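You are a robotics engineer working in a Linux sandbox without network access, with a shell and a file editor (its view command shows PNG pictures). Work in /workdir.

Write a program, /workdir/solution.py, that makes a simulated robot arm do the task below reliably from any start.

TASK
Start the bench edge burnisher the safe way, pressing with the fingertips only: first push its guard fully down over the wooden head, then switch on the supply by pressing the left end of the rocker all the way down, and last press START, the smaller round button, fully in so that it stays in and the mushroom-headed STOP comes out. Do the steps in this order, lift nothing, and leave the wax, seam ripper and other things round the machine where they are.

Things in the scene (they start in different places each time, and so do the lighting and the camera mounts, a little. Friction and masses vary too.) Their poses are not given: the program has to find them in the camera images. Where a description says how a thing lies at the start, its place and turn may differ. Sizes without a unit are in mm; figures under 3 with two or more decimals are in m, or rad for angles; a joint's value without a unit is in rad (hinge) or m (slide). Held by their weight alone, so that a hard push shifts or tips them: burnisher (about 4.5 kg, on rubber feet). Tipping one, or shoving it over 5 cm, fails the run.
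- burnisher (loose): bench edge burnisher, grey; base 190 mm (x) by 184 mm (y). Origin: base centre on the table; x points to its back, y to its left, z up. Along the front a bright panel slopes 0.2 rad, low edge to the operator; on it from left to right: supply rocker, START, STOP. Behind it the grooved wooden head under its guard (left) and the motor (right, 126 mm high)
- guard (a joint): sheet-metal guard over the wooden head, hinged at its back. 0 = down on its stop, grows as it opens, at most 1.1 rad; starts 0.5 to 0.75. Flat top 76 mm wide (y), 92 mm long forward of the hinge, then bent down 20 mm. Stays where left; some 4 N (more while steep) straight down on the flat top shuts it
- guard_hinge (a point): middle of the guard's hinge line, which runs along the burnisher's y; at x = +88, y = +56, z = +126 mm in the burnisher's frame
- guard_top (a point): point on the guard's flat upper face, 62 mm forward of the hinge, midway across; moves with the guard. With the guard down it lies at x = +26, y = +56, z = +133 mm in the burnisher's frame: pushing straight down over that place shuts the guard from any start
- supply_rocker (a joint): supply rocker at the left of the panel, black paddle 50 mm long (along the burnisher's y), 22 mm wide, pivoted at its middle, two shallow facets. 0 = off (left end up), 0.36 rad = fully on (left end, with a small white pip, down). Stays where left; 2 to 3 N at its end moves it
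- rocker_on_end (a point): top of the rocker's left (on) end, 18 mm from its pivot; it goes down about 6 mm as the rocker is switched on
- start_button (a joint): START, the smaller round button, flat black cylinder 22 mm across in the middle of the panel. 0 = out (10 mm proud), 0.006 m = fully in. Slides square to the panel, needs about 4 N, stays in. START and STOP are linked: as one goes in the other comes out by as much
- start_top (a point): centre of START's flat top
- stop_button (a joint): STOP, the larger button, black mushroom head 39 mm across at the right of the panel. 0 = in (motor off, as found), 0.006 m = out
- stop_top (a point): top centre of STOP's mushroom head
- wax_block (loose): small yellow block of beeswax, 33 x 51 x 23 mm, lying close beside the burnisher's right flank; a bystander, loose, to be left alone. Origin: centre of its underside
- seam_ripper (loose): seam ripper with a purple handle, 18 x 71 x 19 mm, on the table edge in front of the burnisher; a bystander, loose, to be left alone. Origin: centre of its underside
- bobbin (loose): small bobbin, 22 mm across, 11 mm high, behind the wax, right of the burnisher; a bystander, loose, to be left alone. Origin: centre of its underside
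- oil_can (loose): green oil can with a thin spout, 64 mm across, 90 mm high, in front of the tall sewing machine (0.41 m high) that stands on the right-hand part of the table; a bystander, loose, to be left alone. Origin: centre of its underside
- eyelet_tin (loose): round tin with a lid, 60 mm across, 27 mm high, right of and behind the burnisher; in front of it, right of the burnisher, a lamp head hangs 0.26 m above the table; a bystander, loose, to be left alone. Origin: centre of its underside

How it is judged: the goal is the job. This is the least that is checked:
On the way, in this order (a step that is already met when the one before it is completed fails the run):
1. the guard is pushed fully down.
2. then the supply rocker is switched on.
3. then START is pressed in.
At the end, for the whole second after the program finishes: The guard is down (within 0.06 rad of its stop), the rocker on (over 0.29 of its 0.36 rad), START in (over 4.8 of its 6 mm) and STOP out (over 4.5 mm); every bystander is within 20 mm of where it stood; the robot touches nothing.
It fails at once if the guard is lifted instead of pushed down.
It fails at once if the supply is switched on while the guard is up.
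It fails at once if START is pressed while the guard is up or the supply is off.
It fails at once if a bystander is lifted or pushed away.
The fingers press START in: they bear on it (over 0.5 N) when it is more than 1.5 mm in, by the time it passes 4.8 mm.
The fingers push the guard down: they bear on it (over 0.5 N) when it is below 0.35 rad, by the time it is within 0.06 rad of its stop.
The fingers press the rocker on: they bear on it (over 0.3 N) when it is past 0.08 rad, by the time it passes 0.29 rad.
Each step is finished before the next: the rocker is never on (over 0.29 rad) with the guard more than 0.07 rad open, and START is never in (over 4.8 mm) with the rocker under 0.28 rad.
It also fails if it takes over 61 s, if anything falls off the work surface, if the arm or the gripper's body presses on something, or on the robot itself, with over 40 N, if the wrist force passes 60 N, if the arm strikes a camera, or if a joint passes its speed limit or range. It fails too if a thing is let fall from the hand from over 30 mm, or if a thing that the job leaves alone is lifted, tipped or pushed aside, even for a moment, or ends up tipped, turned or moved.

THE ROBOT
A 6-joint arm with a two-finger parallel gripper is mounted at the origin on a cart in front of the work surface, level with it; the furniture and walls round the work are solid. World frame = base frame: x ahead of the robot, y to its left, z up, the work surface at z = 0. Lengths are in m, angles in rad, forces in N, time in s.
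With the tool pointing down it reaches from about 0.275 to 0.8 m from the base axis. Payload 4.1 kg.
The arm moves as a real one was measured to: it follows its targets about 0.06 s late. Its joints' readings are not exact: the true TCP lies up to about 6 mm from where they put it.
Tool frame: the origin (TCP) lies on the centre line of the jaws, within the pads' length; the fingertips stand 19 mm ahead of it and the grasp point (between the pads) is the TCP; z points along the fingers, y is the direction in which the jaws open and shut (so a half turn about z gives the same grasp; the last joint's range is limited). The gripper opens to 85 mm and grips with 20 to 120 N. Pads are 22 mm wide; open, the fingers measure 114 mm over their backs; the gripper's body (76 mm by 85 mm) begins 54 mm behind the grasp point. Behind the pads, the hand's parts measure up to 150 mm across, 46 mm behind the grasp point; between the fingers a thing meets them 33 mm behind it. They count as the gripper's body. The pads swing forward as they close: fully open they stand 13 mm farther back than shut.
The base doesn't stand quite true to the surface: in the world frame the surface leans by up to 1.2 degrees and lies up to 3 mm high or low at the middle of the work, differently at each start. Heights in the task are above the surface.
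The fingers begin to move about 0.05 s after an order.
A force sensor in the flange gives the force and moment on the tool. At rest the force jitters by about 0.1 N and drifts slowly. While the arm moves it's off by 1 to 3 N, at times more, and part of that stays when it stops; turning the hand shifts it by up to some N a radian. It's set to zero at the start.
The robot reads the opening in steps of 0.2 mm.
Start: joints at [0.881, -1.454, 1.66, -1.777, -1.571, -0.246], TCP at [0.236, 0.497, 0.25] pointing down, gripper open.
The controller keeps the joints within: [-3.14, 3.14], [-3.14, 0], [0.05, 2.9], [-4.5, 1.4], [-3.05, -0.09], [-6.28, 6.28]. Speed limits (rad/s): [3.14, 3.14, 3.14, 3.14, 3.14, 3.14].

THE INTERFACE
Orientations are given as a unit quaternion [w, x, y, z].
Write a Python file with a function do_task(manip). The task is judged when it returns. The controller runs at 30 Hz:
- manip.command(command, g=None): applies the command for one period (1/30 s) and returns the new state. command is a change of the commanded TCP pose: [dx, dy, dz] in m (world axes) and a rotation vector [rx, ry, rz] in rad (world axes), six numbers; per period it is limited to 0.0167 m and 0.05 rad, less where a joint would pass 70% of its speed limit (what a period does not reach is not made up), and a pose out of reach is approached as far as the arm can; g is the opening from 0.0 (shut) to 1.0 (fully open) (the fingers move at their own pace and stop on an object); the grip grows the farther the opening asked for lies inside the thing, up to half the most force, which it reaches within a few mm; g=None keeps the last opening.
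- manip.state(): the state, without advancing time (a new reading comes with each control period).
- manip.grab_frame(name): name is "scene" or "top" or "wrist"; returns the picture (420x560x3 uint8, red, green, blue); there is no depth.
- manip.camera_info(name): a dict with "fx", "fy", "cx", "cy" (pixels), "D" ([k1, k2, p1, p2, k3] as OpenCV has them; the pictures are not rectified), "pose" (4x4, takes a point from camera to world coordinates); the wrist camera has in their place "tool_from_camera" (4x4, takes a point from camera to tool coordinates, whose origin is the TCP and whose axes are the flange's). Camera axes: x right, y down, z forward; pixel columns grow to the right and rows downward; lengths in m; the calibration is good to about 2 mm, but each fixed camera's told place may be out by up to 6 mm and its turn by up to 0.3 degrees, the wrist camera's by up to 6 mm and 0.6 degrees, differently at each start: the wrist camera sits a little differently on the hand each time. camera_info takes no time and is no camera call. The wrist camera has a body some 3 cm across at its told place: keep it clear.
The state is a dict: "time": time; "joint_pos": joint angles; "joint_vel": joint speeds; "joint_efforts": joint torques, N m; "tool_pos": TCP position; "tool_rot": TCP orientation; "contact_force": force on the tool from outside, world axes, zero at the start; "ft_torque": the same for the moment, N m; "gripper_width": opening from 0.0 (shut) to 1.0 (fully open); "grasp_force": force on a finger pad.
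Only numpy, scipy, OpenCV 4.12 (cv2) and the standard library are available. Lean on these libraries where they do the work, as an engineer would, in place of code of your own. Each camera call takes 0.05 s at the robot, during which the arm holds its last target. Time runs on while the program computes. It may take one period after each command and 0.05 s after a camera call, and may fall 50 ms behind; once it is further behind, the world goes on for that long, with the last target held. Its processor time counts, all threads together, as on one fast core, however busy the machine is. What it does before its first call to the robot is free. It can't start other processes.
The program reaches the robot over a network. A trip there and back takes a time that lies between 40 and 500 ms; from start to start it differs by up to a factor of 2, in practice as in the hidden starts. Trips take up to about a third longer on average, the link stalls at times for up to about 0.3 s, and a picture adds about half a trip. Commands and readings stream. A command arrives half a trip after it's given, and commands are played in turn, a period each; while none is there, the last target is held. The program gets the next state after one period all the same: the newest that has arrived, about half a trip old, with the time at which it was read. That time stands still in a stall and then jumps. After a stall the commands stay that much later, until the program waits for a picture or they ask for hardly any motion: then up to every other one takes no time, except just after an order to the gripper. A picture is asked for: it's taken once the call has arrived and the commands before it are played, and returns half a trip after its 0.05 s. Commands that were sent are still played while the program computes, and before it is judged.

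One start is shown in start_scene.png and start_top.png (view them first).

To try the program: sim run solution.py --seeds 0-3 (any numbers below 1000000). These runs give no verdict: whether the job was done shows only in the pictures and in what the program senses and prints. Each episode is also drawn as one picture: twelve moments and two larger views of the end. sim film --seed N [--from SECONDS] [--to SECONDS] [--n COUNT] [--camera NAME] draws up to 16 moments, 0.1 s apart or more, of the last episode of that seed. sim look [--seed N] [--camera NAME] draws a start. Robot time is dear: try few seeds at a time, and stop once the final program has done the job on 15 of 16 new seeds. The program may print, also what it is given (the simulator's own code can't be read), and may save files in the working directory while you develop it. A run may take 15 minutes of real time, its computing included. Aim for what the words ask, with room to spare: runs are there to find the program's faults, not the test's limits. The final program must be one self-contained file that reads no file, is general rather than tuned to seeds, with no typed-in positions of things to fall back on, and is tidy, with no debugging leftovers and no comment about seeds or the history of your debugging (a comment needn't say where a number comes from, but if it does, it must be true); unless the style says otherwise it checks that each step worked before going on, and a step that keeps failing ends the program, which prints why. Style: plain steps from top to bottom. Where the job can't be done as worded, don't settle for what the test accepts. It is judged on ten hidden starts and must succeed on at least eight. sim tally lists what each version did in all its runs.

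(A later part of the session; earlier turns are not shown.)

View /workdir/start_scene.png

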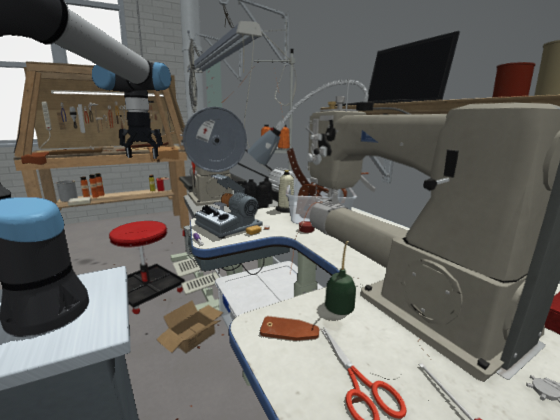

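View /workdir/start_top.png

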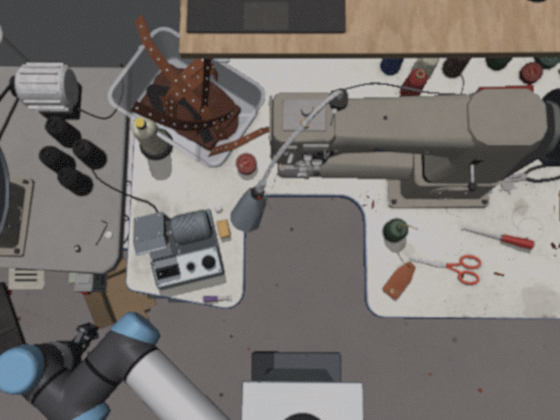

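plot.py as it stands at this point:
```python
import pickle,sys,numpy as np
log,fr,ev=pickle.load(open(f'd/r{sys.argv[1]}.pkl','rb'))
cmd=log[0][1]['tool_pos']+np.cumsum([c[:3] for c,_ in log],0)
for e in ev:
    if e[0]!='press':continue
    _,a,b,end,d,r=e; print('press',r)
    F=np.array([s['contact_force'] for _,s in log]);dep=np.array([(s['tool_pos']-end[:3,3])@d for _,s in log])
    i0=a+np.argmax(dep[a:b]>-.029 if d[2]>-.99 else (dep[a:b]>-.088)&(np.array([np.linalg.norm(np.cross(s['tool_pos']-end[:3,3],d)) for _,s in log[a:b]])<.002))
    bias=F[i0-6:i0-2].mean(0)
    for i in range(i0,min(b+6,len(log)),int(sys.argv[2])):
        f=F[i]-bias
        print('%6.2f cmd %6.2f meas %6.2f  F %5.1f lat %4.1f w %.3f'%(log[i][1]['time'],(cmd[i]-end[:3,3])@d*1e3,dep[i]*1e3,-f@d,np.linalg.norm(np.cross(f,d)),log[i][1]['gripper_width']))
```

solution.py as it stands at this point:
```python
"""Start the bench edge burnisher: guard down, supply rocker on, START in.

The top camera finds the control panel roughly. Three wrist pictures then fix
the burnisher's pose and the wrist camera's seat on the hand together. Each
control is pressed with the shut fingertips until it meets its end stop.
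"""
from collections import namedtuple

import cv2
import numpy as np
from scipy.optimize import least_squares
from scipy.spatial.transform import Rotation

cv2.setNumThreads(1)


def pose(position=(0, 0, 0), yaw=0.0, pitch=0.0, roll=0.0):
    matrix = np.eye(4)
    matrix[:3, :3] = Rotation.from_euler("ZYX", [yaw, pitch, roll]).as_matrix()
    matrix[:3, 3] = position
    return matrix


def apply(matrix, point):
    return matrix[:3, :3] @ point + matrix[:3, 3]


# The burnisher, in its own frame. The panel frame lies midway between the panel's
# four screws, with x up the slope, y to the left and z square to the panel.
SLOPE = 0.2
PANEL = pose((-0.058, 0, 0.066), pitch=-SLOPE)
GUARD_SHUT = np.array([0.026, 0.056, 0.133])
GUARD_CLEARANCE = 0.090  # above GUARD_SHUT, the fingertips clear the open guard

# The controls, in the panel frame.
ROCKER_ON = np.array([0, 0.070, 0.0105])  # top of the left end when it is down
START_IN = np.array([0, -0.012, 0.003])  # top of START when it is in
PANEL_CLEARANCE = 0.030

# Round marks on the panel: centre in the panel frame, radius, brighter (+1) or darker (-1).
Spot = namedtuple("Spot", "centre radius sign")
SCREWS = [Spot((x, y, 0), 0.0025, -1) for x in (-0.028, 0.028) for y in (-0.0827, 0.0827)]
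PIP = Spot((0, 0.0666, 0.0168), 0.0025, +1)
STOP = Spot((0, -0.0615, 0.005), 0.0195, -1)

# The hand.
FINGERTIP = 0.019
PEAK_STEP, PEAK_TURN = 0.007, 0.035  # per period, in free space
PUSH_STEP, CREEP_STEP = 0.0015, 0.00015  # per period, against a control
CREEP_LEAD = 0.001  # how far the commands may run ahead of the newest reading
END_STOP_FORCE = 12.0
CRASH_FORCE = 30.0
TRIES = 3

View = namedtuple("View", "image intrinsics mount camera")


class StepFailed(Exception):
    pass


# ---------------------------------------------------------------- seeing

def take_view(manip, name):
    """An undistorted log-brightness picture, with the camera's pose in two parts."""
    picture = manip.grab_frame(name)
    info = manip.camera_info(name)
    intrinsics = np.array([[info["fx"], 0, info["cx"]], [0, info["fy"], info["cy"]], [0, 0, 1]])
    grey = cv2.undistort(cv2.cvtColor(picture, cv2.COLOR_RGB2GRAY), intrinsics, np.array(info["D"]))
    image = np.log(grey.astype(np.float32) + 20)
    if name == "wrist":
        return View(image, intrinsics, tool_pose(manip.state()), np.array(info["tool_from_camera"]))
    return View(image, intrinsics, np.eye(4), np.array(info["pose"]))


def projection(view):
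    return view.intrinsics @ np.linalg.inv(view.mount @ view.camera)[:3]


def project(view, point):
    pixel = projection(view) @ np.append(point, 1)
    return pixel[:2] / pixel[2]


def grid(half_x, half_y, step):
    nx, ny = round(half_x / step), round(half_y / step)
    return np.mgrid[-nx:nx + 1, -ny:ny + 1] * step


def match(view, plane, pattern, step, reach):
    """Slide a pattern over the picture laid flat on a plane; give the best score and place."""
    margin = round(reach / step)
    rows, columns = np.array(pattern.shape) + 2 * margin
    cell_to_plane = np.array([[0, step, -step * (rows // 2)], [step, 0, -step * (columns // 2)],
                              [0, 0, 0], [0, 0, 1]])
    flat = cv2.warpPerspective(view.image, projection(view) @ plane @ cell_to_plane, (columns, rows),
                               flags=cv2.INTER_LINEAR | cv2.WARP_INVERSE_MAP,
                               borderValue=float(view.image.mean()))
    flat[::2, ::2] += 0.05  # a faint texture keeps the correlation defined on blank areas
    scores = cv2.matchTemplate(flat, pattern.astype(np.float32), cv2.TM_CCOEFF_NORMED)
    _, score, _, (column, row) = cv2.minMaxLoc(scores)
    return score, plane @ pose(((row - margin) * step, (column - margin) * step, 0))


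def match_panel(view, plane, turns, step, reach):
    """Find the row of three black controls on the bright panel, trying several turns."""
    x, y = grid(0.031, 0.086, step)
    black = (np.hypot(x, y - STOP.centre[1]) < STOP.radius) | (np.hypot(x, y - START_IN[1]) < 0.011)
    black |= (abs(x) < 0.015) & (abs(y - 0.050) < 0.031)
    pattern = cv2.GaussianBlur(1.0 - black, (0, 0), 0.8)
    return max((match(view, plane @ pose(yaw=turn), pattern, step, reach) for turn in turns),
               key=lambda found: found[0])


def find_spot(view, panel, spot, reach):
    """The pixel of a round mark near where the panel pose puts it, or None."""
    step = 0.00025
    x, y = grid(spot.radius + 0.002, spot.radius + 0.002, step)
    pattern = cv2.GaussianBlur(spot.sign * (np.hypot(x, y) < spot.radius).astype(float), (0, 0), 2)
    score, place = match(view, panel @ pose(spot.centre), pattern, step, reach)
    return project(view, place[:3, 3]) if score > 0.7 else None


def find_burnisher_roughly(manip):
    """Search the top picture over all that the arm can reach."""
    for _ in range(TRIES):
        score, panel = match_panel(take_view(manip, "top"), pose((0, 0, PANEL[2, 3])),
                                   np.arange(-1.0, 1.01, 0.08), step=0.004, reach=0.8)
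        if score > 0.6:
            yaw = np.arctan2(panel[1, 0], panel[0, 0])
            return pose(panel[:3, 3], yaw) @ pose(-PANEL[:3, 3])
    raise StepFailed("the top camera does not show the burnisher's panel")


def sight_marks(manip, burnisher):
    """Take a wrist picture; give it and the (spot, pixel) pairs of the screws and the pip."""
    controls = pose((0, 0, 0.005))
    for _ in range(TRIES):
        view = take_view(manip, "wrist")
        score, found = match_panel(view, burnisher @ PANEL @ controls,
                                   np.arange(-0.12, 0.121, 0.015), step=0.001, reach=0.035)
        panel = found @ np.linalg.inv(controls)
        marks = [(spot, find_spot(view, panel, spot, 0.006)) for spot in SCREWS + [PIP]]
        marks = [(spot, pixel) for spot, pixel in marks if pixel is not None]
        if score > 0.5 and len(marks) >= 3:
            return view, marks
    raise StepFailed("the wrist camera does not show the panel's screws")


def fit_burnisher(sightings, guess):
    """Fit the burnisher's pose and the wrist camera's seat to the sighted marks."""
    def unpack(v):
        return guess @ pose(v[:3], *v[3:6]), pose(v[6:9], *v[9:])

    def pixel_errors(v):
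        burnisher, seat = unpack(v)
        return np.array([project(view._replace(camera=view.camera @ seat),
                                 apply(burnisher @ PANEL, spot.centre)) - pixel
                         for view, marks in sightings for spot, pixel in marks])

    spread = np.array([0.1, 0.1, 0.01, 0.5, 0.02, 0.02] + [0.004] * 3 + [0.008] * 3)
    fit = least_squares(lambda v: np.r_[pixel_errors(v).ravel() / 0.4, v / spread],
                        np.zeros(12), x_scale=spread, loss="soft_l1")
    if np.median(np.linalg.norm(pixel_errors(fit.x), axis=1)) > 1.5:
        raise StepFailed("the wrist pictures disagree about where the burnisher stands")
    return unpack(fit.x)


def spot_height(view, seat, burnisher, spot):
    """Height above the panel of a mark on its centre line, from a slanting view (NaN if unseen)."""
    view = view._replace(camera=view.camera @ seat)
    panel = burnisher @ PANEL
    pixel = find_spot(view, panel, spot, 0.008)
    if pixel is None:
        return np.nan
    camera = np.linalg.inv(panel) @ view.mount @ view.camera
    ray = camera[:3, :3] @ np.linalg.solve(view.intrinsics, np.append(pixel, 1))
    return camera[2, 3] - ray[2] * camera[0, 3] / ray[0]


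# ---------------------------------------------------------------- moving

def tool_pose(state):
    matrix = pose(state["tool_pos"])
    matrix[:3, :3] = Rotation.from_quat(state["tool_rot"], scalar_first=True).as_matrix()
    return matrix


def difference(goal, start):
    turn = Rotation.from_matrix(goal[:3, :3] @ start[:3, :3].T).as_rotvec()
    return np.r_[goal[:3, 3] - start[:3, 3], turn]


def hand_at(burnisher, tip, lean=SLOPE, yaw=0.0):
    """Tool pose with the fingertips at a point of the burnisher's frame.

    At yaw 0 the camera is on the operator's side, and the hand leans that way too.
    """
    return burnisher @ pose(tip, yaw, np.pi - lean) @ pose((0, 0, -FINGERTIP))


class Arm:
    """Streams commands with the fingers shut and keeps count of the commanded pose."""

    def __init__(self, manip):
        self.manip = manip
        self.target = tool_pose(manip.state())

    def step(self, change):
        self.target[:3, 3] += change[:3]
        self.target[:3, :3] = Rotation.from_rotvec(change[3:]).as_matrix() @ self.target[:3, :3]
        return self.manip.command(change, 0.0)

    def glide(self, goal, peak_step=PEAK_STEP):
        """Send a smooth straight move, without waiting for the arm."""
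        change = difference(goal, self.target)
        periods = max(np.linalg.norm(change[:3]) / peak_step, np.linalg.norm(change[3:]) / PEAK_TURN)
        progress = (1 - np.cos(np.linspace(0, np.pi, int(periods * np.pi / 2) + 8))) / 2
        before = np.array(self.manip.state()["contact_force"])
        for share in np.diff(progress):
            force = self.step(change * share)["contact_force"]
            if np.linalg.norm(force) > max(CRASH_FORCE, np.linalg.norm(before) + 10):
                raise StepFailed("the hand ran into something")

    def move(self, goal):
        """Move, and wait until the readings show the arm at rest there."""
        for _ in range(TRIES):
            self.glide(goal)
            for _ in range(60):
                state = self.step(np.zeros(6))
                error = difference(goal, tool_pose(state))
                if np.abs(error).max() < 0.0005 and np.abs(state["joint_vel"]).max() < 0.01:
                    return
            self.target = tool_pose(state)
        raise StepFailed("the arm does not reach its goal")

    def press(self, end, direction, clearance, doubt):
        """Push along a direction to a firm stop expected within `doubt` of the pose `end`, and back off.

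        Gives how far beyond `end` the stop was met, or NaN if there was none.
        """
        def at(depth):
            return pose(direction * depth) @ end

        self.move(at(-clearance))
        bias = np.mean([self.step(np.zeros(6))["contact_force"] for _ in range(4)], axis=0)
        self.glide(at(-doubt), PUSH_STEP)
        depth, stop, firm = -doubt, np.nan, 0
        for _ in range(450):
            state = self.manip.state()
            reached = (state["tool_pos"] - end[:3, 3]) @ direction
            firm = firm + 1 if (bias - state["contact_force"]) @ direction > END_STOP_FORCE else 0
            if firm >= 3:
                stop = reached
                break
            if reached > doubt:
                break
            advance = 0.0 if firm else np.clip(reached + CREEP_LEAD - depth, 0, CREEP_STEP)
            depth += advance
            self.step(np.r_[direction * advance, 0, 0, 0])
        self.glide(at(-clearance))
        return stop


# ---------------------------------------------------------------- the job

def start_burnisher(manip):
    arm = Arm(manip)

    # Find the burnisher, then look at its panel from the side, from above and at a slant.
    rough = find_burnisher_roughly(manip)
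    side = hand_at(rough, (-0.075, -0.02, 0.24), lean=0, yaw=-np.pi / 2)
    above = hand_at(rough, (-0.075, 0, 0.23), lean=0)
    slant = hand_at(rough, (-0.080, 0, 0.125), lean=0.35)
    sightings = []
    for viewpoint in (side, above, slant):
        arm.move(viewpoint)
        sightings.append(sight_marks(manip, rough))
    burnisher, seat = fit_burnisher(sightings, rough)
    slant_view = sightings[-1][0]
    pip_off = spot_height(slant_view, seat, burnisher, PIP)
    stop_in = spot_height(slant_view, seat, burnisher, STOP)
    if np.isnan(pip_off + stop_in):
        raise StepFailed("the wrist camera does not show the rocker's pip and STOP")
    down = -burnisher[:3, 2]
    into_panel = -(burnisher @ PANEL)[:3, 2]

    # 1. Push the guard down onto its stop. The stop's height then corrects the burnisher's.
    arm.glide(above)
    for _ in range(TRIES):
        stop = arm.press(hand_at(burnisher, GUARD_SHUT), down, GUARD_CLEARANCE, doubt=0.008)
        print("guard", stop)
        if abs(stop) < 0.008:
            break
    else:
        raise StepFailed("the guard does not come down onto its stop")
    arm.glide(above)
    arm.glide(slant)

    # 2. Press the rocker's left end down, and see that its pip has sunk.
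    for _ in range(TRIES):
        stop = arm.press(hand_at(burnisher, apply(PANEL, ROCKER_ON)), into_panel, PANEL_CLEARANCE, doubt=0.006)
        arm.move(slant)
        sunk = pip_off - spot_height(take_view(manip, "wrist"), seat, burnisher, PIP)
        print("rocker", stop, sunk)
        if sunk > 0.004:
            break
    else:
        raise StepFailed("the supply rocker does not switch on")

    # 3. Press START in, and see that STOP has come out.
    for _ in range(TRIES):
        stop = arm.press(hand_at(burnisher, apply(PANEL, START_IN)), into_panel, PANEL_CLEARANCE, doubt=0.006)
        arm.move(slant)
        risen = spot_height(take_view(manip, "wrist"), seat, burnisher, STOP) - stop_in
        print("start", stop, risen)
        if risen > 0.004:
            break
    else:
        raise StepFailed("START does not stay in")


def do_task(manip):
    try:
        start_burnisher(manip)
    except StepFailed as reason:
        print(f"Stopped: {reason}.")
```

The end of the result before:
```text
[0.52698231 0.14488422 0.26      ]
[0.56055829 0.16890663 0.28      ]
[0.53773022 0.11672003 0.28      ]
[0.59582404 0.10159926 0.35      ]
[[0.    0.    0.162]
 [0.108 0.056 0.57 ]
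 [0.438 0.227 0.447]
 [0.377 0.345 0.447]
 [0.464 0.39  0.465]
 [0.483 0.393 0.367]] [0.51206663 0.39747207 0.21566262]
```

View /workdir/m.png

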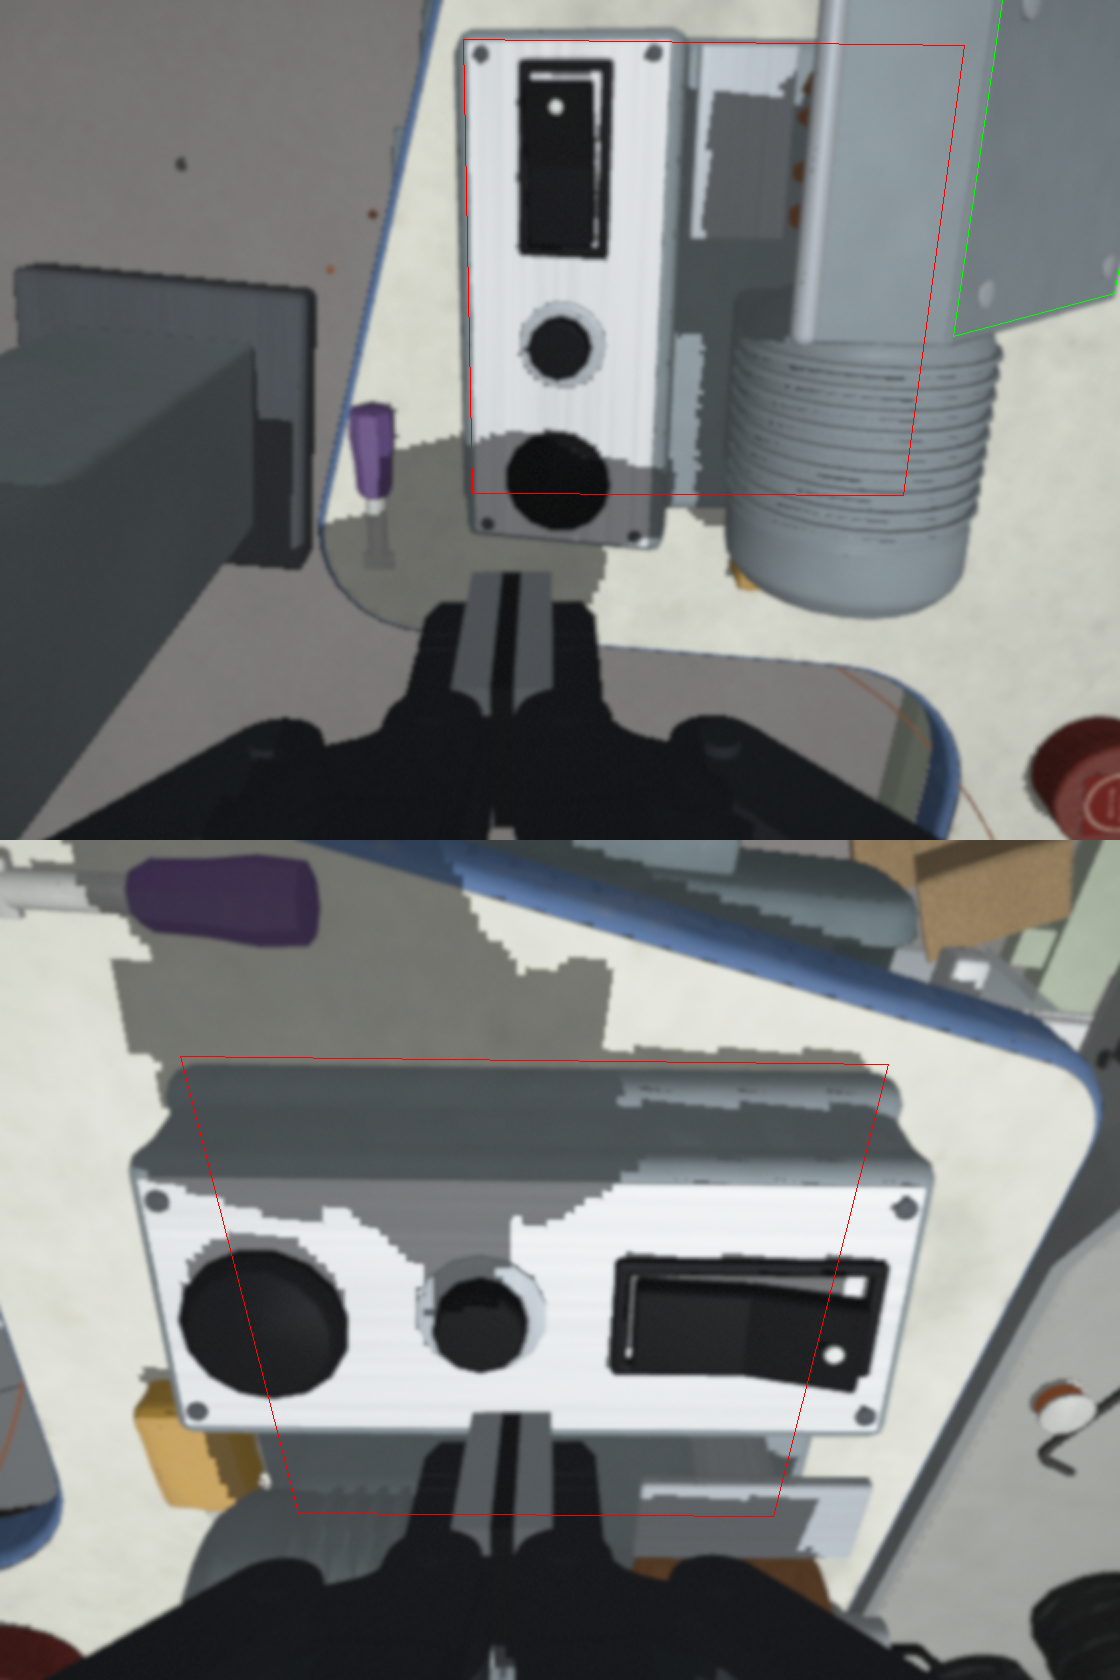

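```bash
cd /workdir; python3 - <<'E'
s=open('solution.py').read()
def rep(a,b):
    global s
    assert a in s,a
    s=s.replace(a,b)
rep('''GUARD_SHUT = np.array([0.026, 0.056, 0.133])
GUARD_CLEARANCE = 0.090  # above GUARD_SHUT, the fingertips clear the open guard
''','''GUARD_HINGE = np.array([0.088, 0.056, 0.126])
GUARD_TOP = np.array([-0.062, 0, 0.007])  # from the hinge, with the guard down
GUARD_SWEEP = 0.062  # length of the push, from 1 rad open
''')
rep('''FINGERTIP = 0.019
''','''FINGERTIP = np.array([0, 0, 0.019])
FINGERTIP_EDGE = np.array([0.011, 0, 0.019])  # the lowest edge when the hand leans
''')
a=s.index('def hand_at'); b=s.index('class Arm')
s=s[:a]+'''def hand_at(burnisher, point, lean, yaw=0.0, part=FINGERTIP):
    """Tool pose that puts a part of the fingertips at a point of the burnisher's frame.

    At yaw 0 the camera is on the operator's side, and the hand leans that way too.
    """
    return burnisher @ pose(point, yaw, np.pi - lean) @ pose(-part)


def guard_path(burnisher):
    """Tool pose by depth past the guard's stop. It follows the hinge's arc, lest friction jam the guard."""
    def at(depth):
        opening = pose(GUARD_HINGE, pitch=depth / GUARD_TOP[0])
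        return hand_at(burnisher, apply(opening, GUARD_TOP), lean=0.3, part=FINGERTIP_EDGE)
    return at


def panel_path(burnisher, point):
    """Tool pose by depth past a point of the panel frame, square to the panel."""
    return lambda depth: hand_at(burnisher, apply(PANEL, point - (0, 0, depth)), lean=SLOPE)


'''+s[b:]
a=s.index('    def step(self'); b=s.index('# ---------------------------------------------------------------- the job')
s=s[:a]+'''    def step(self, target):
        change, self.target = difference(target, self.target), target
        state = self.manip.command(change, 0.0)
        if np.linalg.norm(state["contact_force"]) > CRASH_FORCE:
            raise StepFailed("the hand ran into something")
        return state

    def glide(self, goal):
        """Send a smooth straight move, without waiting for the arm."""
        start = self.target
        change = difference(goal, start)
        for share in ease(max(np.linalg.norm(change[:3]) / PEAK_STEP, np.linalg.norm(change[3:]) / PEAK_TURN)):
            target = pose(start[:3, 3] + share * change[:3])
            target[:3, :3] = Rotation.from_rotvec(share * change[3:]).as_matrix() @ start[:3, :3]
            self.step(target)

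    def move(self, goal):
        """Move, and wait until the readings show the arm at rest there."""
        for _ in range(TRIES):
            self.glide(goal)
            for _ in range(60):
                state = self.step(goal)
                error = difference(goal, tool_pose(state))
                if np.abs(error).max() < 0.0005 and np.abs(state["joint_vel"]).max() < 0.01:
                    return
            self.target = tool_pose(state)
        raise StepFailed("the arm does not reach its goal")

    def press(self, path, run_up, doubt):
        """Push along a path to a firm stop expected within `doubt` of its end, and back off.

        Gives the depth at which the stop was met, or NaN if there was none.
        """
        end = path(0)[:3, 3]
        direction = (end - path(-0.001)[:3, 3]) / 0.001
        self.move(path(-run_up))
        bias = np.mean([self.step(self.target)["contact_force"] for _ in range(4)], axis=0)
        for share in ease((run_up - doubt) / PUSH_STEP):
            self.step(path(-run_up + share * (run_up - doubt)))

        # Readings come late, so the commands creep on only a little ahead of them.
        depth, stop, firm = -doubt, np.nan, 0
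        for _ in range(450):
            state = self.step(path(depth))
            reached = (state["tool_pos"] - end) @ direction
            firm = firm + 1 if (bias - state["contact_force"]) @ direction > END_STOP_FORCE else 0
            if firm >= 3:
                stop = reached
                break
            if reached > doubt:
                break
            if not firm:
                depth += np.clip(reached + CREEP_LEAD - depth, 0, CREEP_STEP)
        self.glide(path(-run_up))
        return stop


'''+s[b:]
rep('''def hand_at(''','''def ease(periods):
    """Shares of a move that starts and ends gently and at its fastest would take `periods`."""
    return (1 - np.cos(np.linspace(0, np.pi, int(periods * np.pi / 2) + 8)[1:])) / 2


def hand_at(''')
rep('CRASH_FORCE = 30.0','CRASH_FORCE = 45.0')
rep('''    down = -burnisher[:3, 2]
    into_panel = -(burnisher @ PANEL)[:3, 2]
''','')
rep('''    arm.glide(above)
    for _ in range(TRIES):
        stop = arm.press(hand_at(burnisher, GUARD_SHUT), down, GUARD_CLEARANCE, doubt=0.008)
''','''    over_guard = hand_at(burnisher, (0.060, GUARD_HINGE[1], 0.23), lean=0.3)
    arm.glide(above)
    arm.glide(over_guard)
    for _ in range(TRIES):
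        stop = arm.press(guard_path(burnisher), GUARD_SWEEP, doubt=0.008)
''')
rep('''    arm.glide(above)
    arm.glide(slant)
''','''    arm.glide(hand_at(burnisher, (-0.075, GUARD_HINGE[1], 0.17), lean=SLOPE))
''')
rep("hand_at(burnisher, apply(PANEL, ROCKER_ON)), into_panel,","panel_path(burnisher, ROCKER_ON),")
rep("hand_at(burnisher, apply(PANEL, START_IN)), into_panel,","panel_path(burnisher, START_IN),")
open('solution.py','w').write(s)
t=open('tail.txt').read()
t=t.replace("def p(self,end,d,*a,**k):","def p(self,path,*a,**k):\n        end=path(0);d=(end-path(-.001))[:3,3]/.001").replace("op(self,end,d,","op(self,path,")
open('tail.txt','w').write(t)
E
cat > plot.py <<'E'
import pickle,sys,numpy as np
log,fr,ev=pickle.load(open(f'd/r{sys.argv[1]}.pkl','rb'))
cmd=log[0][1]['tool_pos']+np.cumsum([c[:3] for c,_ in log],0)
F=np.array([s['contact_force'] for _,s in log])
for e in ev:
    if e[0]!='press':continue
    _,a,b,end,d,r=e; print('press',r)
    dep=np.array([(s['tool_pos']-end[:3,3])@d for _,s in log])
    i0=a+np.argmax([np.abs(c).max()<1e-9 for c,_ in log[a:b]])
    while np.abs(log[i0][0]).max()<1e-9:i0+=1
    bias=F[i0-3:i0].mean(0)
    for i in range(i0+8,min(b,len(log)),int(sys.argv[2])):
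        f=F[i]-bias
        print('%6.2f cmd %6.2f meas %6.2f  F %5.1f lat %4.1f'%(log[i][1]['time'],(cmd[i]-end[:3,3])@d*1e3,dep[i]*1e3,-f@d,np.linalg.norm(np.cross(f,d))))
E
cat solution.py tail.txt > dbg.py; sim run dbg.py --seeds 0; python3 plot.py 45619 3
```

```text
seed 0: stopped at 61.00 s: out of time (61.0 s, 0.48 s of it while the program computed)
  peaks (forces smoothed over 0.04 s; joint_speed as a share of its limit): {'wrist_N': 9.43, 'joint_speed': 0.38}
  printed:
    marks [5, 5, 5] pos [494.5 340.    2.1] ypr [0.109 0.008 0.006] rough err [ -7.   2.   2.   5.   8. -11.] seat [-3.2 -1.6 -0.3  4.2  6.7  2.4]
    guard nan
    guard nan
seed 0 drawn, picture: /workdir/pics/film_4_0.png
1 run
```

View /workdir/pics/film_4_0.png

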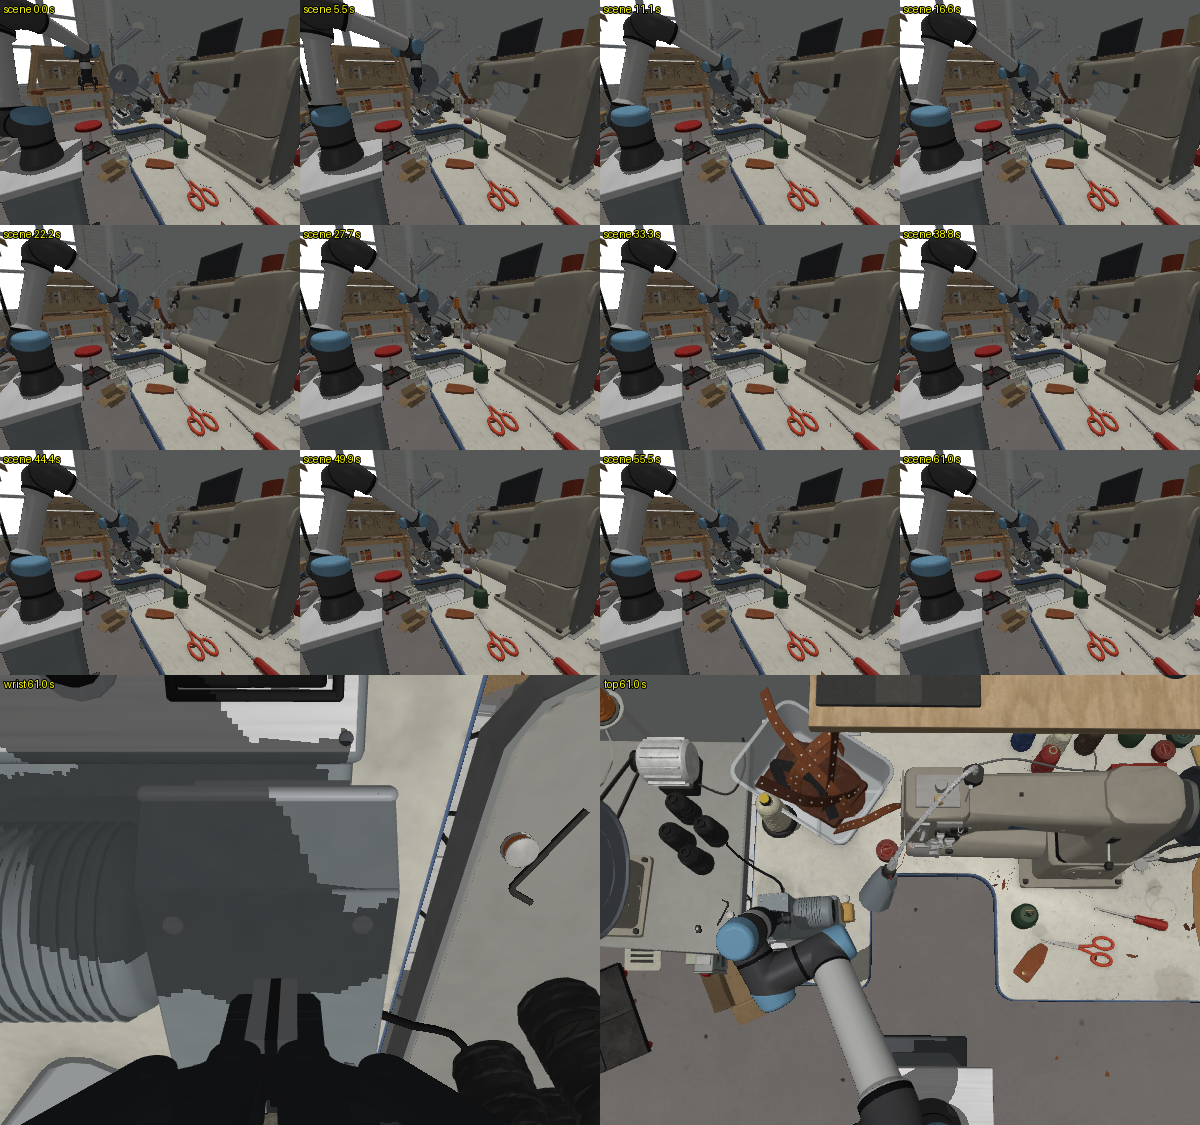

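```bash
cd /workdir; python3 - <<'E'
s=open('solution.py').read()
s=s.replace("CREEP_LEAD = 0.001 ","CREEP_LEAD = 0.002 ").replace("0.0015, 0.00015","0.0015, 0.0002").replace("depth, 0, CREEP_STEP)","depth, CREEP_STEP / 10, CREEP_STEP)").replace("range(450)","range(300)")
open('solution.py','w').write(s)
t=open('tail.txt').read()
t=t.replace("log.append((np.array(c),st)); return st","log.append((np.array(c),st))\n            if st['time']>58: raise StepFailed('debug time')\n            return st")
open('tail.txt','w').write(t)
E
cat solution.py tail.txt > dbg.py; sim run dbg.py --seeds 0; python3 plot.py 45619 3
```

```text
seed 0: ran (26.53 s, 0.55 s of it while the program computed)
  peaks (forces smoothed over 0.04 s; joint_speed as a share of its limit): {'wrist_N': 41.6, 'joint_speed': 0.38}
  printed:
    marks [5, 5, 5] pos [494.5 340.    2.1] ypr [0.109 0.008 0.006] rough err [ -7.   2.   2.   5.   8. -11.] seat [-3.2 -1.6 -0.3  4.2  6.7  2.4]
    guard -0.003475161030048865
    rocker 0.003987671723560709 0.00671410436229411
    Stopped: the hand ran into something.
    tag 45619
seed 0 drawn, picture: /workdir/pics/film_5_0.png
1 run
press -0.003475161030048865
 10.85 cmd -51.56 meas -52.55  F  -0.0 lat  0.0
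 10.95 cmd -50.34 meas -51.77  F  -0.1 lat  0.4
 11.06 cmd -48.75 meas -50.54  F   0.0 lat  0.6
 11.16 cmd -46.77 meas -48.96  F  -0.4 lat  0.3
 11.25 cmd -44.43 meas -47.24  F  -0.1 lat  0.1
 11.35 cmd -41.72 meas -44.94  F  -0.1 lat  0.2
 11.46 cmd -38.69 meas -42.14  F  -0.3 lat  0.8
 11.56 cmd -35.41 meas -39.50  F   1.8 lat  3.1
 11.66 cmd -31.94 meas -36.30  F   2.1 lat  3.4
 11.76 cmd -28.38 meas -32.86  F   2.0 lat  3.3
 11.86 cmd -24.82 meas -29.33  F   2.1 lat  3.0
 11.96 cmd -21.39 meas -25.81  F   2.0 lat  3.7
 12.06 cmd -18.18 meas -22.35  F   1.9 lat  3.1
 12.16 cmd -15.28 meas -19.14  F   2.0 lat  2.9
 12.26 cmd -12.79 meas -16.17  F   2.3 lat  2.6
 12.36 cmd -10.78 meas -13.63  F   2.2 lat  2.5
 12.46 cmd  -9.31 meas -11.50  F   2.4 lat  1.9
 12.56 cmd  -8.41 meas  -9.91  F   2.2 lat  2.1
 12.66 cmd  -8.10 meas  -8.92  F   2.5 lat  2.2
 12.76 cmd  -7.70 meas  -8.50  F   2.3 lat  1.9
 12.86 cmd  -7.10 meas  -8.25  F   2.2 lat  1.9
 12.96 cmd  -6.49 meas  -7.61  F   2.6 lat  2.0
 13.06 cmd  -5.89 meas  -7.03  F   2.4 lat  2.0
 13.16 cmd  -5.28 meas  -6.44  F   2.5 lat  1.9
 13.26 cmd  -4.68 meas  -5.80  F   2.3 lat  1.8
 13.36 cmd  -4.07 meas  -5.23  F   2.4 lat  1.5
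 13.46 cmd  -3.46 meas  -4.58  F   2.5 lat  1.3
 13.55 cmd  -2.86 meas  -4.03  F   3.8 lat  1.3
 13.65 cmd  -2.25 meas  -3.84  F   7.3 lat  0.8
 13.76 cmd  -1.72 meas  -3.62  F  11.3 lat  3.0
 13.86 cmd  -1.66 meas  -3.48  F  14.4 lat  5.2
 13.96 cmd  -4.46 meas  -3.53  F  14.2 lat  5.4
 14.06 cmd -12.26 meas  -4.54  F  -0.8 lat  0.9
 14.16 cmd -23.35 meas -10.86  F  -0.7 lat  0.6
 14.26 cmd -35.32 meas -21.59  F  -1.2 lat  0.4
 14.36 cmd -45.56 meas -33.60  F  -0.3 lat  0.3
 14.46 cmd -51.83 meas -44.30  F  -0.2 lat  0.4
press 0.003987671723560709
 17.16 cmd -25.63 meas -28.12  F   0.6 lat  0.2
 17.25 cmd -22.61 meas -26.04  F   0.4 lat  0.3
 17.36 cmd -19.20 meas -22.82  F   0.1 lat  0.5
 17.46 cmd -15.68 meas -19.47  F  -0.2 lat  0.4
 17.56 cmd -12.36 meas -16.19  F  -0.7 lat  0.5
 17.66 cmd  -9.54 meas -12.81  F   0.1 lat  0.5
 17.75 cmd  -7.44 meas -10.12  F   0.1 lat  0.3
 17.86 cmd  -6.25 meas  -7.68  F  -0.2 lat  0.5
 17.96 cmd  -6.02 meas  -6.33  F   0.2 lat  0.3
 18.06 cmd  -5.42 meas  -5.95  F   0.3 lat  0.4
 18.16 cmd  -4.82 meas  -5.50  F   0.2 lat  0.3
 18.26 cmd  -4.22 meas  -4.89  F   0.4 lat  0.2
 18.36 cmd  -3.62 meas  -4.42  F   2.6 lat  0.8
 18.45 cmd  -3.02 meas  -3.96  F   3.3 lat  2.0
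 18.55 cmd  -2.42 meas  -3.44  F   4.0 lat  3.0
 18.66 cmd  -1.82 meas  -2.79  F   2.9 lat  2.6
 18.75 cmd  -1.22 meas  -2.26  F   2.9 lat  2.2
 18.86 cmd  -0.62 meas  -1.59  F   2.7 lat  2.3
 18.96 cmd  -0.02 meas  -0.99  F   2.7 lat  1.9
 19.06 cmd   0.58 meas  -0.35  F   2.7 lat  1.7
 19.15 cmd   1.18 meas   0.21  F   2.4 lat  1.8
 19.26 cmd   1.78 meas   0.88  F   2.2 lat  1.6
 19.36 cmd   2.38 meas   1.47  F   1.7 lat  1.7
 19.46 cmd   2.98 meas   2.09  F   2.5 lat  1.8
 19.55 cmd   3.58 meas   2.53  F   3.7 lat  2.7
 19.66 cmd   4.18 meas   3.11  F   5.0 lat  4.6
 19.76 cmd   4.78 meas   3.62  F   7.4 lat  5.0
 19.85 cmd   5.18 meas   3.87  F  14.9 lat  5.4
 19.96 cmd   3.44 meas   4.06  F  20.5 lat  6.8
 20.06 cmd  -4.79 meas   3.11  F  -0.7 lat  0.6
 20.16 cmd -16.34 meas  -3.25  F  -0.7 lat  0.9
 20.25 cmd -26.18 meas -13.52  F  -0.3 lat  0.1
 20.36 cmd -30.02 meas -24.96  F   0.3 lat  0.6
```

```bash
cd /workdir; python3 -c "
import pickle,numpy as np,solution as S,cv2
np.set_printoptions(precision=1,suppress=True,linewidth=150)
log,fr,ev=pickle.load(open('d/r45619.pkl','rb'))
b=np.linalg.inv(ev[0][1]@S.PANEL)
cmd=log[0][1]['tool_pos']+np.cumsum([c[:3] for c,_ in log],0)
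F0=log[-95][1]['contact_force']
for (c,s),k in list(zip(log,cmd))[-85:]: print('%.2f'%s['time'],S.apply(b,k)[2].round(4)*1e3-19,S.apply(b,s['tool_pos'])*1e3-(0,0,19),b[:3,:3]@(s['contact_force']-F0),s['gripper_width'])
cv2.imwrite('m.png',cv2.resize(np.vstack([fr[3][1][150:320],fr[4][1][150:320]])[...,::-1],None,fx=2.5,fy=2.5))
"; sim film --seed 0 --from 18 --to 26.5 --n 12 --camera wrist
```

View /workdir/pics/film_5_0.png

```text
22.15 32.8 [  0.  -12.   32.9] [-1.4  0.4 -0.4] 0.0
22.15 32.5 [  0.  -12.   32.9] [-1.4  0.4 -0.4] 0.0
22.15 32.1 [  0.  -12.   32.9] [-1.4  0.4 -0.4] 0.0
22.37 31.6 [ -0. -12.  33.] [-1.   0.5 -0.2] 0.0
22.40 31.0 [ -0. -12.  33.] [-1.2  0.3 -0.3] 0.0
22.43 30.299999999999997 [ -0. -12.  33.] [-0.9  0.4 -0.2] 0.0
22.47 29.5 [  0. -12.  33.] [-1.3  0.3 -0.4] 0.0
22.50 28.6 [  0.  -12.   32.8] [-1.1  0.3 -0.3] 0.0
22.53 27.699999999999996 [  0.  -12.   32.5] [-1.   0.3 -0.3] 0.0
22.56 26.699999999999996 [  0.  -12.   32.2] [-1.  -0.1 -0.3] 0.0
22.60 25.6 [  0.  -12.   31.6] [-1.4  0.3 -0. ] 0.0
22.63 24.5 [  0.  -12.   30.9] [-1.4 -0.1 -0.3] 0.0
22.67 23.4 [  0.  -12.   30.2] [-1.2 -0.1 -0.2] 0.0
22.70 22.200000000000003 [  0.  -12.   29.5] [-1.   0.2 -0.4] 0.0
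22.73 21.0 [  0.  -12.   28.6] [-1.2  0.3 -0. ] 0.0
22.77 19.800000000000004 [  0.  -12.   27.6] [-1.   0.1  0.1] 0.0
22.80 18.699999999999996 [  0.  -12.   26.6] [-0.9  0.5 -0.4] 0.0
22.82 17.5 [  0.  -12.   25.8] [-0.8  1.  -0.5] 0.0
22.87 16.4 [  0.  -12.   24.4] [-0.4  0.8 -0.4] 0.0
22.90 15.399999999999999 [ -0.  -12.   23.3] [-0.9  0.5 -0.2] 0.0
22.93 14.399999999999999 [  0.  -12.   22.4] [-1.   0.4  0.1] 0.0
22.97 13.399999999999999 [ -0.  -12.   20.9] [-1.6 -0.3 -0.3] 0.0
23.00 12.5 [  0.  -12.   19.8] [-1.4 -0.2  0. ] 0.0
23.03 11.700000000000003 [  0.  -12.   18.6] [-1.4 -0.  -0.1] 0.0
23.07 11.0 [ -0.  -12.   17.4] [-1.4 -0.1  0.3] 0.0
23.10 10.399999999999999 [ -0.  -12.   16.3] [-1.2  0.4 -0.1] 0.0
23.13 9.899999999999999 [ -0.  -12.   15.3] [-0.8  0.2 -0.2] 0.0
23.17 9.5 [ -0.  -12.   14.3] [-1.3  0.4 -0.6] 0.0
23.20 9.299999999999997 [ -0.  -12.   13.3] [-1.7  0.6 -0.2] 0.0
23.23 9.100000000000001 [ -0.  -12.   12.5] [-1.2  0.4 -0.1] 0.0
23.27 9.0 [ -0.  -12.   11.7] [-1.3  0.2 -0.4] 0.0
23.30 9.0 [ -0. -12.  11.] [-1.   0.3 -0.2] 0.0
23.33 9.0 [ -0.  -12.   10.4] [-0.9  0.3 -0.4] 0.0
23.37 8.799999999999997 [ -0.  -12.    9.9] [-0.8  0.4 -0.2] 0.0
23.40 8.599999999999998 [ -0.  -12.    9.5] [-1.   0.1 -0.3] 0.0
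23.43 8.400000000000002 [ -0.1 -12.    9.2] [-1.   0.2 -0.2] 0.0
23.47 8.2 [ -0.  -12.    9.1] [-1.1 -0.  -0.4] 0.0
23.50 8.0 [ -0.  -12.    8.9] [-0.9  0.4 -0.3] 0.0
23.52 7.800000000000001 [ -0.  -12.    8.8] [-1.   0.4 -0.2] 0.0
23.57 7.599999999999998 [  0.  -12.    8.6] [-0.7  0.  -0.4] 0.0
23.60 7.399999999999999 [ -0.  -12.    8.3] [-1.4 -0.1  2.1] 0.0
23.63 7.200000000000003 [  0.  -12.    8.2] [-2.3 -0.7  2.7] 0.0
23.67 7.0 [  0.  -12.    8.1] [-2.8 -0.6  2.7] 0.0
23.69 6.800000000000001 [  0.  -12.    7.9] [-2.8 -0.8  3. ] 0.0
23.73 6.600000000000001 [  0.1 -12.    7.7] [-2.5 -0.8  2.9] 0.0
23.76 6.399999999999999 [  0.  -12.    7.5] [-2.3 -0.6  2.8] 0.0
23.80 6.199999999999999 [  0.  -12.    7.3] [-2.2 -0.6  2.8] 0.0
23.81 6.0 [  0.  -12.    7.2] [-2.3 -0.6  2.7] 0.0
23.87 5.800000000000001 [  0.  -12.    6.9] [-2.5 -0.5  2.7] 0.0
23.90 5.600000000000001 [  0.1 -12.    6.7] [-2.2 -0.5  2.6] 0.0
23.93 5.400000000000002 [  0.  -12.    6.5] [-2.1 -0.6  2.4] 0.0
23.96 5.199999999999999 [  0.1 -12.    6.4] [-1.9 -0.4  2.5] 0.0
24.00 5.0 [  0.  -12.    6.1] [-2.6 -0.6  2.5] 0.0
24.03 4.800000000000001 [  0.  -12.    5.9] [-2.4 -0.7  2.4] 0.0
24.06 4.599999999999998 [  0.  -12.    5.7] [-2.3 -0.6  2.2] 0.0
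24.06 4.400000000000002 [  0.  -12.    5.7] [-2.3 -0.6  2.2] 0.0
24.06 4.199999999999999 [  0.  -12.    5.7] [-2.3 -0.6  2.2] 0.0
24.06 4.0 [  0.  -12.    5.7] [-2.3 -0.6  2.2] 0.0
24.06 3.8000000000000007 [  0.  -12.    5.7] [-2.3 -0.6  2.2] 0.0
24.06 3.8000000000000007 [  0.  -12.    5.7] [-2.3 -0.6  2.2] 0.0
24.06 3.700000000000003 [  0.  -12.    5.7] [-2.3 -0.6  2.2] 0.0
24.06 3.700000000000003 [  0.  -12.    5.7] [-2.3 -0.6  2.2] 0.0
24.33 3.700000000000003 [  0.1 -12.    4.7] [-1.7 -0.8  2.4] 0.0
24.37 3.5 [  0.  -12.    4.7] [-2.1 -0.6  2.8] 0.0
24.40 3.3000000000000007 [  0.  -12.    4.6] [-2.2 -0.9  2.6] 0.0
24.43 3.1000000000000014 [  0.1 -12.    4.4] [-1.9 -1.   2.8] 0.0
24.47 2.8999999999999986 [  0.1 -12.    4.2] [-2.3 -0.8  2.8] 0.0
24.50 2.6999999999999993 [  0.1 -12.    4. ] [-2.2 -0.8  2.5] 0.0
24.53 2.5 [  0.1 -12.    3.9] [-2.  -0.6  2.7] 0.0
24.57 2.3000000000000007 [  0.1 -12.    3.8] [-2.1 -0.4  2.8] 0.0
24.60 2.1000000000000014 [  0.1 -12.    3.7] [-2.1 -0.4  2.9] 0.0
24.63 1.8999999999999986 [  0.1 -12.    3.5] [-2.3 -0.4  2.6] 0.0
24.67 1.6999999999999993 [  0.1 -12.    3.3] [-2.4 -0.3  2.8] 0.0
24.70 1.5 [  0.1 -12.    3.1] [-2.5 -0.4  2.6] 0.0
24.73 1.2999999999999972 [  0.  -12.    2.9] [-2.6 -0.5  3. ] 0.0
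24.76 1.1000000000000014 [  0.1 -12.    2.8] [-2.6 -0.2  2.7] 0.0
24.80 0.9000000000000021 [  0.1 -12.    2.5] [-2.3  0.   2.9] 0.0
24.82 0.6999999999999993 [  0.1 -12.    2.4] [-2.3 -0.3  2.7] 0.0
24.87 0.5 [  0.1 -12.    2.2] [-6.  -1.9 11.8] 0.0
24.89 0.5 [  0.2 -11.9   2.2] [-7.5 -2.3 15. ] 0.0
24.93 0.5 [  0.2 -11.9   2.1] [-9.5 -3.1 19.1] 0.0
24.97 0.9000000000000021 [  0.2 -11.9   2. ] [-11.8  -4.1  24.3] 0.0
25.00 2.1000000000000014 [  0.2 -11.9   2. ] [-13.7  -5.1  28.1] 0.0
25.03 4.0 [  0.2 -11.9   1.9] [-15.3  -5.8  32. ] 0.0
25.06 6.600000000000001 [  0.3 -11.9   1.8] [-16.7  -6.6  35.1] 0.0
picture: /workdir/pics/part_0_0.png
```

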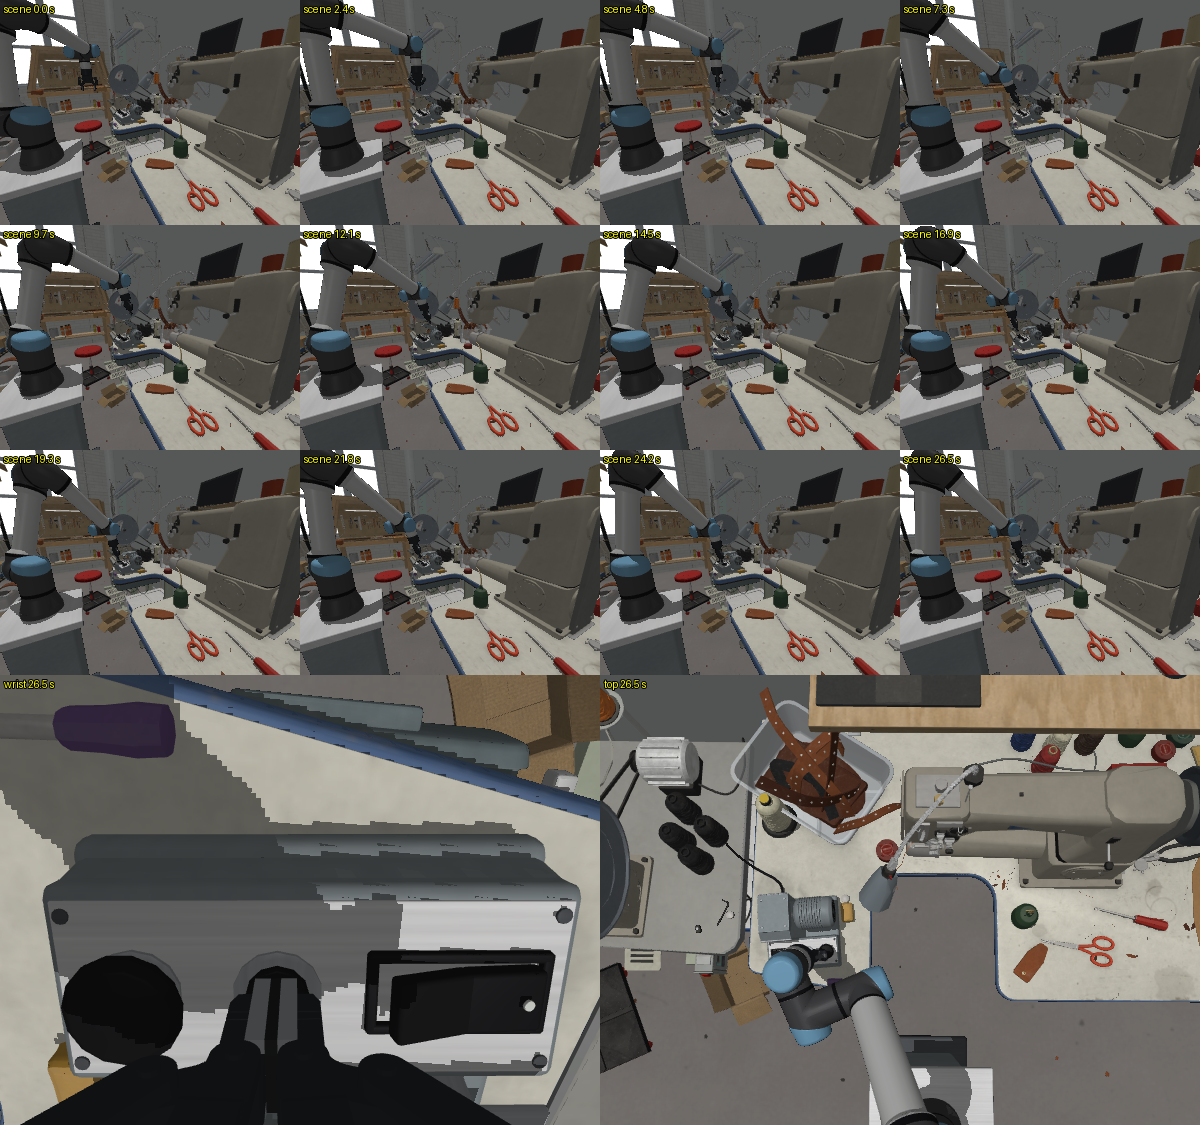

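```bash
cd /workdir; python3 - <<'E'
s=open('solution.py').read()
def rep(a,b):
    global s
    assert a in s,a
    s=s.replace(a,b)
rep("CREEP_LEAD = 0.002 ","CREEP_LEAD = 0.0008 ")
rep("0.0015, 0.0002","0.0015, 0.00012")
rep("CREEP_STEP / 10","CREEP_STEP / 6")
rep("END_STOP_FORCE = 12.0","END_STOP_FORCE = 11.0")
rep("CRASH_FORCE = 45.0","CRASH_FORCE = 25.0")
rep("(-0.058, 0, 0.066)","(-0.058, 0, 0.063)")
rep("0.070, 0.0105]","0.070, 0.007]")
rep("-0.012, 0.003]","-0.012, 0.0025]")
a=s.index('    def step(self'); b=s.index('    def move(self')
s=s[:a]+'''    def step(self, target):
        change, self.target = difference(target, self.target), target
        return self.manip.command(change, 0.0)

    def follow(self, targets):
        """Send a run of poses, without waiting for the arm; retrace them if something is in the way."""
        for count, target in enumerate(targets):
            heading = target[:3, 3] - self.target[:3, 3]
            if -self.step(target)["contact_force"] @ heading > CRASH_FORCE * np.linalg.norm(heading):
                for earlier in targets[count::-1]:
                    self.step(earlier)
                raise StepFailed("the hand ran into something")

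    def glide(self, goal):
        """Send a smooth straight move."""
        change = difference(goal, self.target)
        periods = max(np.linalg.norm(change[:3]) / PEAK_STEP, np.linalg.norm(change[3:]) / PEAK_TURN)
        self.follow([shifted(self.target, share * change) for share in ease(periods)])

'''+s[b:]
rep('''def ease(''','''def shifted(start, change):
    result = pose(start[:3, 3] + change[:3])
    result[:3, :3] = Rotation.from_rotvec(change[3:]).as_matrix() @ start[:3, :3]
    return result


def ease(''')
rep('''        for share in ease((run_up - doubt) / PUSH_STEP):
            self.step(path(-run_up + share * (run_up - doubt)))
''','''        brisk = run_up - doubt
        self.follow([path(share * brisk - run_up) for share in ease(brisk / PUSH_STEP)])
''')
rep(" The stop's height then corrects the burnisher's.","")
open('solution.py','w').write(s)
t=open('tail.txt').read()
t=t.replace("ev.append(('press',i,len(log),end,d,r)); return r","ev.append(('press',i,len(log),end,d,r)); F=np.array([s['contact_force'] for _,s in log[i:]]); print('  peak %.0f t %.1f'%((F[-1]-F).dot(d).max(),log[-1][1]['time'])); return r")
open('tail.txt','w').write(t)
open('tail2.txt','w').write(t.replace("    try: _do(w)\n","""    try:
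        _do(w); b=ev[0][1]; arm=Arm(w)
        for p,y in (((-.075,0,.2),0),((.04,.056,.24),0),((.07,.09,.26),0),((.04,.02,.24),-1.57)):
            arm.move(hand_at(b,p,0,y)); w.grab_frame('wrist')
"""))
E
cat solution.py tail2.txt > dbg2.py; sim run dbg2.py --seeds 1; cat solution.py tail.txt > dbg.py; sim run dbg.py --seeds 2-3
```

```text
seed 1: ran (37.8 s, 0.64 s of it while the program computed)
  peaks (forces smoothed over 0.04 s; joint_speed as a share of its limit): {'wrist_N': 20.92, 'joint_speed': 0.46}
  printed:
    marks [5, 5, 5] pos [523.  307.3  -0.6] ypr [ 0.455  0.021 -0.002] rough err [  0.  -5.  -1. -11.  18.  15.] seat [ 4.7 -1.1 -0.5  3.  -2.8  0.6]
      peak 12 t 17.9
    guard -0.0008339379052139325
      peak 15 t 23.7
    rocker -0.0002474267782103607 0.006912427762232137
      peak 19 t 29.3
    start -2.926276699954076e-06 0.005595170429368579
    tag 45619
seed 1 drawn, picture: /workdir/pics/film_6_1.png
1 run
seed 2: ran (31.28 s, 0.39 s of it while the program computed)
  peaks (forces smoothed over 0.04 s; joint_speed as a share of its limit): {'wrist_N': 20.16, 'joint_speed': 0.37}
  printed:
    marks [5, 5, 5] pos [498.8 351.9   3.1] ypr [0.043 0.003 0.013] rough err [-10.   3.   3.  13.   3.   3.] seat [-0.9 -1.4 -3.5  4.  -4.5 -1.7]
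      peak 11 t 16.8
    guard 0.0003601877892905018
      peak 11 t 23.6
    rocker 0.000932379033691196 0.006666799696126852
      peak 18 t 29.2
    start 0.0008586372008656188 0.005674741422081048
    tag 45619
seed 3: ran (30.84 s, 0.37 s of it while the program computed)
  peaks (forces smoothed over 0.04 s; joint_speed as a share of its limit): {'wrist_N': 19.04, 'joint_speed': 0.39}
  printed:
    marks [4, 5, 5] pos [505.8 333.4  -1.6] ypr [ 0.389 -0.014 -0.006] rough err [ -3.   9.  -2.  -1. -15.  29.] seat [-0.2  2.6  0.6  6.5  0.4  0.6]
      peak 11 t 16.8
    guard 0.0005861500940090138
      peak 15 t 23.1
    rocker 0.0013346150960472575 0.006549031337960753
      peak 17 t 28.8
    start 0.0012577599876400815 0.005999154397076101
    tag 45619
seed 2 drawn, picture: /workdir/pics/film_8_2.png
seed 3 drawn, picture: /workdir/pics/film_8_3.png
2 run
```

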